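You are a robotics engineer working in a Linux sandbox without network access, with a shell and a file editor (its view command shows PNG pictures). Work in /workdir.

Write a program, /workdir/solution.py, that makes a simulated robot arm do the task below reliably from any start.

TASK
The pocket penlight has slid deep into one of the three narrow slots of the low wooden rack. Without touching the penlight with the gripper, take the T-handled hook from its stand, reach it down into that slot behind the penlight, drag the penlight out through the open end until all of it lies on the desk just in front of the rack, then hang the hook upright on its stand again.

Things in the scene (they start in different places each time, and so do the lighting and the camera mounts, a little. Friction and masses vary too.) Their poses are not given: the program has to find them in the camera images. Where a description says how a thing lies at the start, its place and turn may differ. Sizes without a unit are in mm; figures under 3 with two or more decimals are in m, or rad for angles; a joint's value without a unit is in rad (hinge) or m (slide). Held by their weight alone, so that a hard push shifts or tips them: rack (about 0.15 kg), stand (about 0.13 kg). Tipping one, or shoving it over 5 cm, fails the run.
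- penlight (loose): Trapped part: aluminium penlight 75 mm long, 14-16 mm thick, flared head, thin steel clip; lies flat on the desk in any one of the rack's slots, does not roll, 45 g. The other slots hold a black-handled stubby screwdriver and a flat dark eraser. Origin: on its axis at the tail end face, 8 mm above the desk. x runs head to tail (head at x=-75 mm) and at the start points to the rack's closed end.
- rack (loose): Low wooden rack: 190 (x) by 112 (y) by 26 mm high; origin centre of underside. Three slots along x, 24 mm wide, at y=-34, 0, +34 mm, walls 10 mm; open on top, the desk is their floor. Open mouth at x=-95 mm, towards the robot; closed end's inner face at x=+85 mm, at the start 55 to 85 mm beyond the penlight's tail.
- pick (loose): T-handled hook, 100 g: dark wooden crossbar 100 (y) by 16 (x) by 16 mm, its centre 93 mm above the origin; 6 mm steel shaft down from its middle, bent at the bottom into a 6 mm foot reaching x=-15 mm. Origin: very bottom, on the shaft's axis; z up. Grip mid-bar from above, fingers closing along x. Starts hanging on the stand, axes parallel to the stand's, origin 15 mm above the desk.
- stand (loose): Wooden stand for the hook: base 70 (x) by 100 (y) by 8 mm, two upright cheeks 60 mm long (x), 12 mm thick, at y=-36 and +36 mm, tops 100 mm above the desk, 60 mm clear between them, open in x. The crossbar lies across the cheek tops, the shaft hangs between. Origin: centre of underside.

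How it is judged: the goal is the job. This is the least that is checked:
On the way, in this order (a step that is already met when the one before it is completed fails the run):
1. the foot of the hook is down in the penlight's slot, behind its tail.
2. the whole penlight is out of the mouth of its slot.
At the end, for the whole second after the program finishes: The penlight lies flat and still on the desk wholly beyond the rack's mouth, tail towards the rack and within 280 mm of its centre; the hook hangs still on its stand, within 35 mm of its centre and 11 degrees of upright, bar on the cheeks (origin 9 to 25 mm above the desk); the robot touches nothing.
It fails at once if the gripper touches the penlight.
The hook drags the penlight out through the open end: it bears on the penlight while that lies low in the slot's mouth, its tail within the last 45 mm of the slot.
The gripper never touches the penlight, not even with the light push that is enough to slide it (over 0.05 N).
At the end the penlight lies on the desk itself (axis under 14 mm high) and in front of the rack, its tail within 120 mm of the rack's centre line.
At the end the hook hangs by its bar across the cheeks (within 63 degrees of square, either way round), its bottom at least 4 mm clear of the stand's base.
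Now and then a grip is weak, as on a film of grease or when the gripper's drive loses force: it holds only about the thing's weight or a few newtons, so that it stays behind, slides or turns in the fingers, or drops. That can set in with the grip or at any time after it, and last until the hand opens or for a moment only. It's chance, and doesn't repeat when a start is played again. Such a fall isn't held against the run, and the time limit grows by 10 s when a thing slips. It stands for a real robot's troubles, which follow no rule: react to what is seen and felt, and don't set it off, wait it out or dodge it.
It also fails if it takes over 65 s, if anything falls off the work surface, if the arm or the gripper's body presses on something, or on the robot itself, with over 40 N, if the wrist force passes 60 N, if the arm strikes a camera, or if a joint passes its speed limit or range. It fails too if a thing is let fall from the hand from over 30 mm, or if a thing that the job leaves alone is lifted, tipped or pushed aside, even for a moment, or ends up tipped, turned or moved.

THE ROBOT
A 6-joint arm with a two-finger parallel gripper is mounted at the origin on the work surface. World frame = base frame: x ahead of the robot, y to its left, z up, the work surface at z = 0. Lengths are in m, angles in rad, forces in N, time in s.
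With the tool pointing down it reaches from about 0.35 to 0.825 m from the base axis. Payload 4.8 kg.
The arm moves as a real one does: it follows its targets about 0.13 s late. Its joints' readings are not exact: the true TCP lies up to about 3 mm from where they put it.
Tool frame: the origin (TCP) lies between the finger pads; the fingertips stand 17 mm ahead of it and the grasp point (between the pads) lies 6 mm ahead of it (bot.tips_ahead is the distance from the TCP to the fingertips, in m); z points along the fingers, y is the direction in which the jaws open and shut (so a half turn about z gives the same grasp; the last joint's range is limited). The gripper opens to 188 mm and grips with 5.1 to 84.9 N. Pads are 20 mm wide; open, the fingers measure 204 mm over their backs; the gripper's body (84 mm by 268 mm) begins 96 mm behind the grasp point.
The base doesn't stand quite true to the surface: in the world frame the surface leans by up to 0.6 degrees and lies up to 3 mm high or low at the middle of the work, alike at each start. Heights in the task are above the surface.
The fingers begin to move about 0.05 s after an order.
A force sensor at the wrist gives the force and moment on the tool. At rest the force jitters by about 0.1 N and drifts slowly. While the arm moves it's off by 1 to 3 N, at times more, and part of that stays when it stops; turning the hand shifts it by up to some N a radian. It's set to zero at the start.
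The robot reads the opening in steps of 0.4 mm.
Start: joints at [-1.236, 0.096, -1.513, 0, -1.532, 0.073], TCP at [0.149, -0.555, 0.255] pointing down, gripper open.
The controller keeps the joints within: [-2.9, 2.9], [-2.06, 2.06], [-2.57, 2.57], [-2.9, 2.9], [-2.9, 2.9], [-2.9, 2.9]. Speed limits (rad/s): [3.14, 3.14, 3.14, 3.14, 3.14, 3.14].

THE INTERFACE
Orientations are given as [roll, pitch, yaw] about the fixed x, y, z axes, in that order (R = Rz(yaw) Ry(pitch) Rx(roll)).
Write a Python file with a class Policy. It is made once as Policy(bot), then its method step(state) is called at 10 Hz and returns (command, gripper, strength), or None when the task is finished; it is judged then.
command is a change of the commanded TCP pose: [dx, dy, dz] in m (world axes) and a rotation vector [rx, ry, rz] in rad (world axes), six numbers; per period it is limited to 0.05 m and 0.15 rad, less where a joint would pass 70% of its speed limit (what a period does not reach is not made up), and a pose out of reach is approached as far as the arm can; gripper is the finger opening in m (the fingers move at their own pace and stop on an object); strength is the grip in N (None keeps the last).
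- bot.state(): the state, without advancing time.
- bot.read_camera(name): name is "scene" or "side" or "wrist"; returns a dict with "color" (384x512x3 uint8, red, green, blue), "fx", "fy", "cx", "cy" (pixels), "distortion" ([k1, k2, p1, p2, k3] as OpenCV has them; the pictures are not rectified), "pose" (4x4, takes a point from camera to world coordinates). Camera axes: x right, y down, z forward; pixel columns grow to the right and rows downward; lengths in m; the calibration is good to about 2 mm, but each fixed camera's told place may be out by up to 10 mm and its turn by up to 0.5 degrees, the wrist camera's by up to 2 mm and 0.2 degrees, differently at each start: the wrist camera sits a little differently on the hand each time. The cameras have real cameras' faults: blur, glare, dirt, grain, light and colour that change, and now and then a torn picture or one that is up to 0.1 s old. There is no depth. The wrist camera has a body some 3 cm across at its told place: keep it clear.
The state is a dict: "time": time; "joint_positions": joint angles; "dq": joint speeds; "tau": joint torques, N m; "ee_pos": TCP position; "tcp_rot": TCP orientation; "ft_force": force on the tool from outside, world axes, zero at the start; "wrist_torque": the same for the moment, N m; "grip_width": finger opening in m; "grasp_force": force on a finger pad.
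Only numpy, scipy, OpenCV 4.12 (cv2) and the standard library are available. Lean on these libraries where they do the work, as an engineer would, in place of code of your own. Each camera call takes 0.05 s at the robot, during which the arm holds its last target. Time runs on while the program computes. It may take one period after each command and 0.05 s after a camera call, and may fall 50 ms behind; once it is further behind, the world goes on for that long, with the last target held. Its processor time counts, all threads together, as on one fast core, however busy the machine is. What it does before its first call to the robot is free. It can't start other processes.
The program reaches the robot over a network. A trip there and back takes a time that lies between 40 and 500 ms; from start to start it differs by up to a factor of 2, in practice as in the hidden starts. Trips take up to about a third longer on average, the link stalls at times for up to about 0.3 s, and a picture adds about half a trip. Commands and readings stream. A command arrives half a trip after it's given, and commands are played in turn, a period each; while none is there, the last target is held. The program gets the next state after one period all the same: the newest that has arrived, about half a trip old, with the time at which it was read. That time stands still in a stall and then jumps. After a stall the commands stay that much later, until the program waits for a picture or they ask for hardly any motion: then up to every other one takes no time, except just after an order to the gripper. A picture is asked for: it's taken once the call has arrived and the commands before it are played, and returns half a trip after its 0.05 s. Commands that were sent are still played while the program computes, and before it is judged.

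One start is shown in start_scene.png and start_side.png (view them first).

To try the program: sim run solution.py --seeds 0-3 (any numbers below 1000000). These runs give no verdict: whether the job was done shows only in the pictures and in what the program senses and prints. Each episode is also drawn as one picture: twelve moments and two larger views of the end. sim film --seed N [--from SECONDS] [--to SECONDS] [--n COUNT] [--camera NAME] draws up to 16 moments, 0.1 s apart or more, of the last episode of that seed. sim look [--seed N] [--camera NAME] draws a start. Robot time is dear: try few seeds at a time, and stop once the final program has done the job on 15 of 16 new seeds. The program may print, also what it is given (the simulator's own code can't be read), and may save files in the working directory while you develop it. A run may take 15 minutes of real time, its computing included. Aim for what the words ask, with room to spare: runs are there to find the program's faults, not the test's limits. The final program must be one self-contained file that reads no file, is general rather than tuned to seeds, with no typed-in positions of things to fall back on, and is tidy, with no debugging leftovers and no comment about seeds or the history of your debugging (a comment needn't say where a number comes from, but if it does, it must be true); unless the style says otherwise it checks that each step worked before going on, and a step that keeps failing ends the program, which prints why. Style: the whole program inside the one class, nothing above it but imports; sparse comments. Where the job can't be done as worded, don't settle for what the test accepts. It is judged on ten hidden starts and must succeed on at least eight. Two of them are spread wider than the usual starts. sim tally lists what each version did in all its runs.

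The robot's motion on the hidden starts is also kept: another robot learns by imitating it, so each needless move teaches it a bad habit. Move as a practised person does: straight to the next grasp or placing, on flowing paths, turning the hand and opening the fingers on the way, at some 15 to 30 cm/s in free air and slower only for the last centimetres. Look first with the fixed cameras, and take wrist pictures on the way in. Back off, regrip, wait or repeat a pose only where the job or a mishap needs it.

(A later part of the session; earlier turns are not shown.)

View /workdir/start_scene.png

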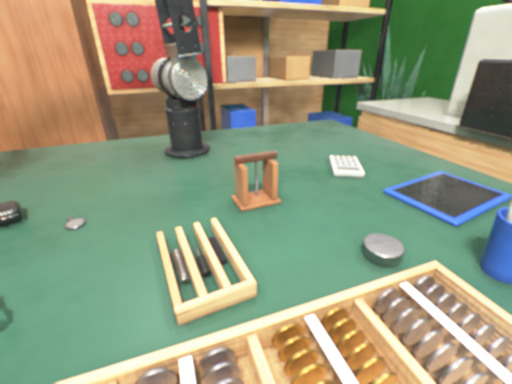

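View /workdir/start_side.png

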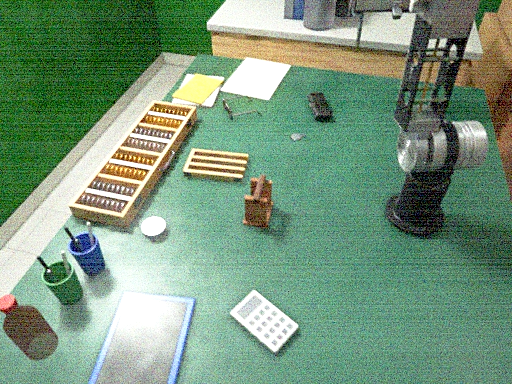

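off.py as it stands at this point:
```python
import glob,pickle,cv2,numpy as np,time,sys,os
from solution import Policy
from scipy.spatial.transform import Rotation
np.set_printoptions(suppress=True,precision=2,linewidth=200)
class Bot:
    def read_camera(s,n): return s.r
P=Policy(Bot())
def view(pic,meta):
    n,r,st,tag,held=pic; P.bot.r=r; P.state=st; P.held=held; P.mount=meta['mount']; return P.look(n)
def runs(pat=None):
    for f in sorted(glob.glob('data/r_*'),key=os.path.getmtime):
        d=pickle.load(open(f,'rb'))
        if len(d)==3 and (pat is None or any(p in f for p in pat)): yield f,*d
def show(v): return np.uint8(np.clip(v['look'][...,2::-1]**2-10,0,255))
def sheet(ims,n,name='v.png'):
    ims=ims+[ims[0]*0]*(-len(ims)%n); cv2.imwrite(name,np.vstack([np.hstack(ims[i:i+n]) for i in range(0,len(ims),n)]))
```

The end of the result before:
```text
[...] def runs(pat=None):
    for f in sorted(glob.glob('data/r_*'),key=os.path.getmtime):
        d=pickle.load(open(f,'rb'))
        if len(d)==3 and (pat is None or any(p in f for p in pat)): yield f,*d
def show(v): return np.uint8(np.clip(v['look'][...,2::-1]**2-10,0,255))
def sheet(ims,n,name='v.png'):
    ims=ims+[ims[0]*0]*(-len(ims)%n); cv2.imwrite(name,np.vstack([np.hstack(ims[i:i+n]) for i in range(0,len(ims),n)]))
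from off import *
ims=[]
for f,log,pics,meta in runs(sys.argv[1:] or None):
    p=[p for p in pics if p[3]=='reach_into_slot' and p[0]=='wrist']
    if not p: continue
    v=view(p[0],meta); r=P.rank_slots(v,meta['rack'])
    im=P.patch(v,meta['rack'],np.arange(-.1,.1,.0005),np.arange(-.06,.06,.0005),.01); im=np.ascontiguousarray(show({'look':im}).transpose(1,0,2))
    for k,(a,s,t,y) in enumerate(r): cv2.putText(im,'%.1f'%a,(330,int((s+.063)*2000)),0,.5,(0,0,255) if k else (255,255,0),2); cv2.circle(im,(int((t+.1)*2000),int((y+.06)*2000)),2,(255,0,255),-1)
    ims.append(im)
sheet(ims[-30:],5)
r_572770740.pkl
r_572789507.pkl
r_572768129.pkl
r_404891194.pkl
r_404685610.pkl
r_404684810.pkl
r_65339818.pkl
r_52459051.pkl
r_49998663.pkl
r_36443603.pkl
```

```bash
cd /workdir && sed -n 290,585p solution.py
```

```bash
cd /workdir && cp solution.py v_15of16.py && cat solution.py wrap.py > dev.py && sim run dev.py --seeds 110
```

```text
    def plan_pick_up(self, bar, view):
        """Choose a grip on the fallen hook: (its place along the shaft, its width, the hook in the hand,
        a lean on the stand from which the hook swings upright)."""
        obstacles = [(self.RACK, self.rack, 0.001), (self.STAND, self.stand, 0.002), (self.BAR, bar, 0.003),
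                     (np.zeros((1, 2, 3)), self.frame(*self.fixed_views[0]["eye"]), 0.07)]
        obstacles += [] if self.pen is None else [(self.PEN, self.pen, 0.005)]
        shaft = np.array([[[-0.003, -0.003, -self.SHAFT], [0.003, 0.003, 0]]])
        known = [(self.grown(self.BAR, 0.003), bar), (self.grown(shaft, 0.003), bar), (self.grown(self.RACK, 0.003), self.rack)]
        plans = []
        for down, width in ((0.0, 0.1), (0.028, 0.006), (0.045, 0.006)):
            shell, _ = self.wireframe(self.hand_shape(width + self.FINGER_ROOM), 0.008)
            for angle, flip in itertools.product(np.radians(np.arange(-110, 111, 10)), (1, -1)):
                grasp = self.nudge(bar, [0, 0, -down, 0, angle, 0]) @ np.diag([-flip, flip, -1, 1]) @ self.frame(z=-0.008)
                if grasp[2, 2] > (-0.88 if down else -0.7) or not self.in_reach(grasp):
                    continue
                grasp[2, 3] -= min(self.apply(grasp, shell)[:, 2].min(), 0)
                swept = np.concatenate([self.apply(grasp @ self.frame(z=-way), shell) for way in (0, 0.02, 0.05)])
                if any(self.inside(self.grown(boxes, margin), place, swept).any() for boxes, place, margin in obstacles):
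                    continue
                low = swept[swept[:, 2] < 0.04]
                not_desk = self.in_sight({**view, "screens": []}, low, known) & ~self.shows_desk(view, low[None])
                turn = Rotation.from_matrix(grasp[:3, :3] @ self.target[:3, :3].T).magnitude()
                cost = 8 * not_desk.mean() + grasp[2, 2] + 0.1 * turn + 5 * down + 3 * self.failed_grips.count(down)
                held = np.linalg.inv(grasp) @ bar
                for swing, facing in itertools.product((0.35, 0.7), (1, -1)):
                    lean = self.nudge(np.diag([facing, facing, 1, 1.0]), [0, 0, 0, 0, -np.clip(angle, -swing, swing), 0])
                    seat = self.stand @ self.frame(z=self.BAR_HEIGHT) @ lean @ np.linalg.inv(held)
                    if seat[2, 2] < -0.55 and self.in_reach(seat) and (swing > 0.5 or not down):
                        plans.append((cost + seat[2, 2] + swing - 0.3 * seat[0, 2], down, width, held, self.frame(z=0.002) @ lean))
        if not plans:
            raise self.Setback("the fallen hook cannot be reached safely")
        return min(plans, key=lambda plan: plan[0])[1:]

    def in_reach(self, pose):
        """Whether the wrist can get there, with the last joint in the half turn that the job uses."""
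        wrist = self.apply(pose, [0, 0, -self.WRIST_TO_TCP])
        distance = np.linalg.norm(wrist - self.SHOULDER_HEIGHT * self.UP)
        roll = np.arctan2(wrist[1], wrist[0]) - np.arctan2(pose[0, 1], -pose[1, 1])
        return self.WRIST_REACH[0] < distance < self.WRIST_REACH[1] and np.cos(roll - self.side) > -0.05

    def resting_pose(self, eye, centre, yaw):
        """How the hook lies on the desk and the rack, given the line of sight to its bar and its shaft's direction."""
        def at(height):
            return self.frame(*(eye + (centre - eye) * (eye[2] - height) / (eye[2] - centre[2])), yaw)

        ys = np.linspace(-0.04, 0.04, 17)
        footprint = np.array([[self.RACK.min((0, 1)), self.RACK.max((0, 1))]])
        over = ys[self.inside(footprint, self.rack, self.apply(at(0.008), np.outer(ys, [0, 1, 0])))]
        pose = at(0.008)
        if len(over):
            edge = over[abs(over).argmin()]
            slope = np.arcsin(0.026 / (0.05 + abs(edge)))
            propped = self.nudge(at(0.008 + 0.05 * np.sin(slope)), [0, 0, 0, slope * np.sign(edge), 0, 0])
            pose = at(0.034) if abs(edge) < 0.003 else propped
        shaft = np.outer(np.linspace(-0.025, -self.SHAFT, 15), self.UP)
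        for dip in np.arange(-0.5, 1.5, 0.03):
            hook = self.nudge(pose, [0, 0, 0, 0, dip - np.pi / 2, 0])
            points = self.apply(hook, shaft) - 0.003 * self.UP
            if points[:, 2].min() < 0 or self.inside(self.RACK, self.rack, points).any():
                break
        return hook

    # Motion

    def hand(self):
        pose = self.frame(*self.state["ee_pos"])
        pose[:3, :3] = Rotation.from_euler("xyz", self.state["tcp_rot"]).as_matrix()
        return pose

    @staticmethod
    def hand_shape(opening):
        gap = 500 * opening
        finger = np.array([[[-10, gap, -45], [10, gap + 9, 17]], [[-15, gap, -90], [15, gap + 24, -45]]])
        rest = [[[-10, -134, -137], [10, 134, -90]], [[-44, -134, -175], [44, 134, -137]]]
        return 1e-3 * np.concatenate([finger, np.sort(finger * [1, -1, 1], axis=1), rest])

    def hook_at(self, frame, x, y, z):
        """The tool pose that puts the bottom of the held hook's shaft at a point of a frame."""
        return frame @ self.frame(x, y, z + self.SHAFT) @ np.linalg.inv(self.held)

    def command(self, pose):
        if self.held is not None and self.state["grip_width"] < self.gripped - 0.004:
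            over_stand = np.linalg.norm((self.hand() - self.stand)[:2, 3]) < 0.05
            self.held, self.lost_at = None, None if over_stand else self.state["ee_pos"]
            raise self.Setback("the hook slipped out of the fingers")
        turn = Rotation.from_matrix(pose[:3, :3] @ self.target[:3, :3].T).as_rotvec()
        change, self.target = np.r_[pose[:3, 3] - self.target[:3, 3], turn], pose.copy()
        return change, self.opening, self.STRENGTH

    def wait(self, periods):
        for _ in range(periods):
            yield self.command(self.target)

    def path(self, goal, via=(), speed=SPEED, creep=SPEED, blend=0.06):
        """One pose per period, flowing past the via points to the goal; creep is the speed of the last 25 mm."""
        start = self.target.copy()
        corners = np.array([start[:3, 3], *via, goal[:3, 3]])
        points, t = [corners[:1]], np.linspace(0, 1, 20)[:, None]
        for i in range(1, len(corners) - 1):
            a, b = (leg * min(0.9 if outer else 0.5, blend / (np.linalg.norm(leg) + 1e-9)) for leg, outer in
                    ((corners[i - 1] - corners[i], i == 1), (corners[i + 1] - corners[i], i == len(corners) - 2)))
            points.append(corners[i] + (1 - t) ** 2 * a + t ** 2 * b)
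        points = np.concatenate(points + [corners[-1:]])
        along = np.r_[0, np.cumsum(np.linalg.norm(np.diff(points, axis=0), axis=1) + 1e-7)]
        s, ds = np.linspace(0, along[-1], 200, retstep=True)
        points = np.transpose([np.interp(s, along, axis) for axis in points.T])
        bend = np.linalg.norm(gaussian_filter1d(np.diff(points, 2, axis=0), 2, axis=0), axis=1) / ds ** 2
        turn = Rotation.from_matrix(goal[:3, :3] @ start[:3, :3].T).as_rotvec()
        share = np.minimum(s / (0.9 * s[-1]), 1)
        share = share ** 2 * (3 - 2 * share)
        limit = np.minimum.reduce([np.r_[0, np.sqrt(1.5 * self.ACCEL / (bend + 1e-6)), 0],
                                   np.where(s[-1] - s < 0.025, min(creep, speed), speed),
                                   self.TURN_RATE / (np.gradient(share, ds) * np.linalg.norm(turn) + 1e-6)])
        pace = np.sqrt(np.min(limit ** 2 + 2 * self.ACCEL * abs(s[:, None] - s), axis=1))
        clock = np.r_[0, np.cumsum(2 * ds / (pace[1:] + pace[:-1]))]
        for now in np.linspace(0, clock[-1], int(np.ceil(clock[-1] / self.PERIOD)) + 1)[1:]:
            pose = self.frame(*[np.interp(now, clock, axis) for axis in points.T])
            pose[:3, :3] = Rotation.from_rotvec(turn * np.interp(now, clock, share)).as_matrix() @ start[:3, :3]
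            yield pose

    def move(self, goal, via=(), **pace):
        for pose in self.path(goal, via, **pace):
            yield self.command(pose)

    def lower(self, goal, via, creep=0.065, **pace):
        """Come down to the goal by feel. If something is met, rest on it and return how far short that is."""
        loads = []
        for pose in [*self.path(goal, via, creep=creep, **pace), goal, goal]:
            load, hand = self.state["ft_force"][2], self.hand()
            loads.append(load)
            if np.linalg.norm((hand - goal)[:3, 3]) < 0.06 and load > np.median(loads[-8:]) + 5:
                hand[2, 3] += 0.001
                hand[:3, :3] = self.target[:3, :3]
                yield self.command(hand)
                return hand[2, 3] - goal[2, 3]
            yield self.command(pose)
        return None

    def grip(self, width):
        for _ in range(2):
            self.opening = 0.0
            for waited in range(9):
                yield self.command(self.target)
                on_it = abs(self.state["grip_width"] - width) < 0.004
                if on_it and waited > 1 and self.state["grasp_force"] > 0.7 * self.STRENGTH:
                    self.gripped = self.state["grip_width"]
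                    return
            self.opening = width + self.FINGER_ROOM
            yield from self.wait(3)
            if not on_it:
                break
        raise self.Setback("the fingers did not get a firm hold")

    def release(self):
        self.held, self.opening = None, self.gripped + self.FINGER_ROOM
        for _ in range(10):
            yield self.command(self.target)
            if self.state["grip_width"] > self.gripped + 0.003:
                return
        raise self.Setback("the fingers did not open")

    # Geometry

    @staticmethod
    def frame(x=0.0, y=0.0, z=0.0, yaw=0.0):
        c, s = np.cos(yaw), np.sin(yaw)
        return np.array([[c, -s, 0, x], [s, c, 0, y], [0, 0, 1, z], [0, 0, 0, 1.0]])

    @staticmethod
    def yaw(pose):
        return np.arctan2(pose[1, 0], pose[0, 0])

    @staticmethod
    def apply(transform, points):
        return np.einsum("ij,...j->...i", transform[:3, :3], points) + transform[:3, 3]

    @staticmethod
    def nudge(pose, delta):
        change = np.eye(4)
        change[:3, :3], change[:3, 3] = Rotation.from_rotvec(delta[3:]).as_matrix(), delta[:3]
        return pose @ change

    @staticmethod
    def grown(boxes, margin):
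        return boxes + [[-margin], [margin]]

    def inside(self, boxes, place, points):
        local = self.apply(np.linalg.inv(place), points)[:, None]
        return ((local > boxes[:, 0]) & (local < boxes[:, 1])).all(2).any(1)

    @staticmethod
    def hits(boxes, eye, points, reach=1.0):
        """Whether the rays from the eye to the points meet a box."""
        inverse = 1 / ((points - eye).T[:, None] + 1e-12)
        low, high = ((boxes[:, k] - eye).T[..., None] * inverse for k in (0, 1))
        near, far = np.minimum(low, high).max(0), np.maximum(low, high).min(0)
        return ((near < far) & (near < reach) & (far > 0)).any(0)

    @staticmethod
    def wireframe(boxes, spacing):
        """Points on the outer edges of a shape, and the edges' directions."""
        points, directions = [], []
        for box, axis in itertools.product(boxes, range(3)):
            u, v, w = np.eye(3)[[axis - 1, axis - 2, axis]]
            count = max(int((box[1, axis] - box[0, axis]) / spacing), 2)
            ticks = np.linspace(*box[:, axis], 2 * count + 1)[1::2]
            for a, b in itertools.product(box, box):
                line = a * u + b * v + np.outer(ticks, w)
                probes = line[:, None, None] + 1e-4 * np.array([u + v, u - v, v - u, -u - v])[:, None]
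                solid = ((probes > boxes[:, 0]) & (probes < boxes[:, 1])).all(3).any(2)
                points.append(line[solid.sum(1) == 1])
                directions.append(np.tile(w, (len(points[-1]), 1)))
        return np.concatenate(points), np.concatenate(directions)

    # Vision

    def look(self, camera):
        raw = self.bot.read_camera(camera)
        K, pose = np.array([[raw["fx"], 0, raw["cx"]], [0, raw["fy"], raw["cy"]], [0, 0, 1]]), np.array(raw["pose"])
        rgb = cv2.GaussianBlur(np.float32(cv2.undistort(raw["color"], K, np.array(raw["distortion"], float))), (0, 0), 0.8)
        r, g, b = cv2.split(rgb)
        wood = (r - 0.75 * g - 0.25 * b) / (r + g + 20)
        hand = pose @ np.linalg.inv(self.mount) if camera == "wrist" else self.target
        screens = [(self.grown(self.hand_shape(self.state["grip_width"]), 0.002), hand)]
        if self.held is not None:
            screens.append((self.grown(self.BAR, 0.002), hand @ self.held))
        return {"wood": wood, "look": np.dstack([np.sqrt(rgb + 10), 10 * wood]), "hand": hand, "screens": screens,
                "eye": pose[:3, 3], "P": K @ np.linalg.inv(pose)[:3]}

    def project(self, view, points):
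        image = self.apply(view["P"], points)
        return image[..., :2] / image[..., 2:]

    @staticmethod
    def sample(image, pixels):
        return cv2.remap(image, np.float32(pixels), None, cv2.INTER_LINEAR, borderMode=cv2.BORDER_REPLICATE)

    @staticmethod
    def top_view(view, image, corner, size, cell):
        grid = np.array([[cell, 0, corner[0]], [0, cell, corner[1]], [0, 0, corner[2]], [0, 0, 1]])
        return cv2.warpPerspective(image, view["P"] @ grid, size, flags=cv2.INTER_LINEAR | cv2.WARP_INVERSE_MAP,
                                   borderMode=cv2.BORDER_REPLICATE)

    def patch(self, view, frame, xs, ys, z):
        """The picture laid out on a level plane of a frame: rows along xs, columns along ys."""
        points = self.apply(frame, np.stack(np.broadcast_arrays(xs[:, None], ys, z), -1))
        return self.sample(view["look"], self.project(view, points))

    def shows_desk(self, view, grid):
        return self.sample(view["wood"], self.project(view, grid)).ravel() < -0.03

    def match_outline(self, views, boxes, level, spot, yaws, cell, slack):
        """The best (score, place, yaw) of a wooden shape's silhouette near a spot."""
        vertices = np.array([list(itertools.product(*box.T)) for box in boxes])
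        half, slack = int(0.14 / cell), int(slack / cell)
        corner, size = np.r_[spot - cell * (half + slack), level], (2 * (half + slack) + 1,) * 2
        patches = [np.clip(self.top_view(view, view["wood"], corner, size, cell), -0.06, 0.08) for view in views]
        play = np.ones((2 * int(0.008 / cell) + 1,) * 2)
        found = []
        for yaw in yaws:
            world, total = self.apply(self.frame(*spot, yaw=yaw), vertices), 0
            for view, patch in zip(views, patches):
                ray = world - view["eye"]
                flat = view["eye"][:2] + ray[..., :2] * (level - view["eye"][2]) / ray[..., 2:]
                shape = np.zeros((2 * half + 1,) * 2, np.uint8)
                for box in np.int32(16 * ((flat - spot) / cell + half)):
                    cv2.fillConvexPoly(shape, cv2.convexHull(box), 255, cv2.LINE_8, 4)
                score = cv2.matchTemplate(patch, np.float32(shape), cv2.TM_CCOEFF_NORMED)
                total = total + (0.3 * score + 0.7 * cv2.dilate(score, play)) / len(views)
            _, best, _, at = cv2.minMaxLoc(total)
            found.append((best, spot + cell * (np.array(at) - slack), yaw))
        return max(found, key=lambda match: match[0])

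    def locate(self, name, boxes, level, turn):
        """Search the arm's reach for a wooden shape that is turned by up to `turn` from facing the robot."""
        views, cell, tile, corner = self.fixed_views, 0.006, 20, np.array([0.12, -0.6, level])
        maps = [cv2.blur(self.top_view(view, view["wood"], corner, (120, 200), cell), (5, 5)) for view in views]
        wood, tiles = np.minimum(np.minimum(*maps), 0.08), []
        for row, col in itertools.product(range(0, 200, tile), range(0, 120, tile)):
            spot = corner[:2] + cell * (np.array([col, row]) + tile / 2)
            if 0.26 < np.hypot(*spot) < 0.8:
                tiles.append((np.percentile(wood[row:row + tile, col:col + tile], 93), spot))
        turns = np.arange(-turn, turn + 0.01, 0.3)
        rough = [self.match_outline(views, boxes, level, spot, np.arctan2(spot[1], spot[0]) + turns, cell, 0.07)
                 for _, spot in sorted(tiles, key=lambda match: -match[0])[:14]]
        fine = [self.match_outline(views, boxes, level, spot, yaw + 0.07 * np.arange(-3, 4), 0.003, 0.03)
                for _, spot, yaw in sorted(rough, key=lambda match: -match[0])[:3]]
        score, spot, yaw = max(fine, key=lambda match: match[0])
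        if score < 0.5:
            raise self.Setback(f"the fixed cameras do not show the {name}")
        return self.frame(*spot, yaw=yaw)

    def in_sight(self, view, points, screens):
        pixels = self.project(view, points)
        seen = ((pixels > 4) & (pixels < np.array(view["wood"].shape[::-1]) - 5)).all(1)
        for boxes, place in screens + view["screens"]:
```

```text
seed 110: ran (31.97 s, 1.39 s of it while the program computed)
  peaks (forces smoothed over 0.04 s; joint_speed as a share of its limit): {'wrist_N': 4.87, 'joint_speed': 0.31}
  printed:
    data/r_824949885.pkl
    8.0 s: the penlight is not seen in the rack
    16.9 s: the penlight is not seen in the rack
    25.9 s: the penlight is not seen in the rack
    Giving up: the penlight is not seen in the rack
    WEAK [(5.9, 12.3), (6.0, 12.2), (6.1, 12.2), (6.2, 12.2), (6.3, 12.2), (6.4, 12.2), (6.5, 12.2), (6.6, 12.2)] 49
seed 110 drawn, picture: /workdir/pics/film_88_110.png
1 run
```

```bash
cd /workdir && cat > t30.py <<'E'
from off import *
ims=[]
for f,log,pics,meta in runs(['824949885']):
    for p in pics:
        if p[3]=='reach_into_slot' and p[0]=='wrist':
            v=view(p,meta)
            seen,rack=P.fit(v,P.RACK,meta['rack'],[0.01, 0.01, 0.0003, 0, 0, 0.1],[0.024, 0.021, 0, 0, 0, 0.09],P.PALE_WOOD)
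            print(round(p[2]['time'],1),round(seen,2),(np.linalg.inv(meta['rack'])@rack)[:3,3]*1000,np.array(P.rank_slots(v,rack))[:,:3]*[1,1000,1000])
            im=np.ascontiguousarray(show(v)); px=P.visible_edges(v,P.RACK,rack)[0]
            raw=im.copy()
            for q in px: cv2.circle(im,tuple(np.int32(q)),0,(0,0,255),-1)
            ims+=[raw,im]
    print([(round(s['time'],1),round(s['grasp_force'],1),round(s['grip_width']*1000,1)) for s,*_ in log[35:120]])
sheet([cv2.resize(i,None,fx=1.5,fy=1.5) for i in ims[:2]+ims[6:8]],2)
E
python3 t30.py
```

View /workdir/v.png

```text
8.4 0.12 [ 9.69 -5.89  0.04] [[  0.71  34.    -8.  ]
 [  0.34   0.     0.  ]
 [  0.14 -34.    27.  ]]
8.6 0.12 [ 9.61 -5.96  0.02] [[  0.72  34.    -8.  ]
 [  0.36   0.    -4.  ]
 [  0.15 -34.    25.  ]]
8.9 0.12 [ 9.49 -5.96 -0.  ] [[  0.73  34.    -9.  ]
 [  0.36   0.    -1.  ]
 [  0.14 -34.    27.  ]]
17.3 0.15 [ 9.81 -5.74  0.03] [[  0.73  34.   -10.  ]
 [  0.33   0.    35.  ]
 [  0.15 -34.    27.  ]]
17.5 0.14 [ 9.81 -5.77  0.03] [[  0.75  34.    -9.  ]
 [  0.35   0.    33.  ]
 [  0.12 -34.    28.  ]]
17.8 0.14 [ 9.71 -5.81  0.02] [[  0.73  34.   -10.  ]
 [  0.33   0.    35.  ]
 [  0.15 -34.    29.  ]]
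26.2 0.14 [ 9.63 -5.74  0.01] [[  0.75  34.    -6.  ]
 [  0.33   0.    33.  ]
 [  0.14 -34.    25.  ]]
26.5 0.14 [ 9.81 -5.81  0.01] [[  0.73  34.    -6.  ]
 [  0.36   0.    35.  ]
 [  0.14 -34.    28.  ]]
26.7 0.14 [ 9.88 -5.79  0.02] [[  0.75  34.    -9.  ]
 [  0.34   0.    34.  ]
 [  0.15 -34.    26.  ]]
[(4.3, 0.0, 50.0), (4.6, 0.0, 50.0), (4.7, 0.0, 50.0), (4.8, 0.0, 50.0), (4.9, 0.0, 50.0), (5.0, 0.0, 50.0), (5.1, 0.0, 50.0), (5.2, 0.0, 50.0), (5.3, 0.0, 50.0), (5.4, 0.0, 50.0), (5.5, 0.0, 43.2), (5.6, 0.0, 22.0), (5.7, 20.0, 15.8), (5.8, 20.0, 15.8), (5.9, 12.3, 15.8), (6.0, 12.2, 15.8), (6.1, 12.2, 15.8), (6.2, 12.2, 15.8), (6.3, 12.2, 15.8), (6.4, 12.2, 15.8), (6.5, 12.2, 15.8), (6.6, 12.2, 15.8), (6.7, 12.2, 15.8), (6.8, 12.2, 15.8), (6.9, 12.2, 15.8), (7.0, 12.2, 15.8), (7.1, 12.2, 15.8), (7.2, 12.2, 15.8), (7.3, 12.2, 15.8), (7.4, 12.2, 15.8), (7.5, 12.2, 15.8), (7.6, 12.2, 15.8), (7.7, 12.2, 15.8), (7.8, 12.2, 15.8), (7.9, 12.2, 15.8), (8.0, 12.2, 15.8), (9.1, 12.2, 15.8), (9.2, 12.2, 15.8), (9.2, 12.2, 15.8), (9.3, 12.2, 15.8), (9.4, 12.2, 15.8), (9.6, 12.2, 15.8), (9.7, 12.2, 15.8), (9.8, 12.2, 15.8), (9.8, 12.2, 15.8), (9.9, 12.2, 15.8), (10.1, 12.2, 15.8), (10.1, 12.2, 15.8), (10.2, 12.2, 15.8), (10.3, 12.2, 15.8), (10.4, 12.2, 15.8), (10.6, 12.2, 15.8), (10.6, 12.2, 15.8), (10.8, 12.2, 15.8), (10.8, 12.2, 15.8), (10.9, 12.2, 15.8), (11.1, 12.2, 15.8), (11.2, 12.2, 15.8), (11.2, 12.2, 15.8), (11.3, 12.2, 15.8), (11.4, 12.2, 15.8), (11.6, 12.2, 15.8), (11.7, 12.2, 15.8), (11.8, 12.2, 15.8), (11.8, 0.0, 22.7), (12.4, 0.0, 29.9), (12.5, 0.0, 38.2), (12.6, 0.0, 48.6), (12.7, 0.0, 49.7), (12.8, 0.0, 50.0), (12.9, 0.0, 50.0), (13.0, 0.0, 50.0), (13.1, 0.0, 50.0), (13.5, 0.0, 50.0), (13.6, 0.0, 50.0), (13.7, 0.0, 50.0), (13.8, 0.0, 50.0), (13.9, 0.0, 50.0), (14.0, 0.0, 50.0), (14.1, 0.0, 50.0), (14.1, 0.0, 50.0), (14.3, 0.0, 50.0), (14.4, 0.0, 43.2), (14.5, 0.0, 22.0), (14.6, 20.0, 15.5)]
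```

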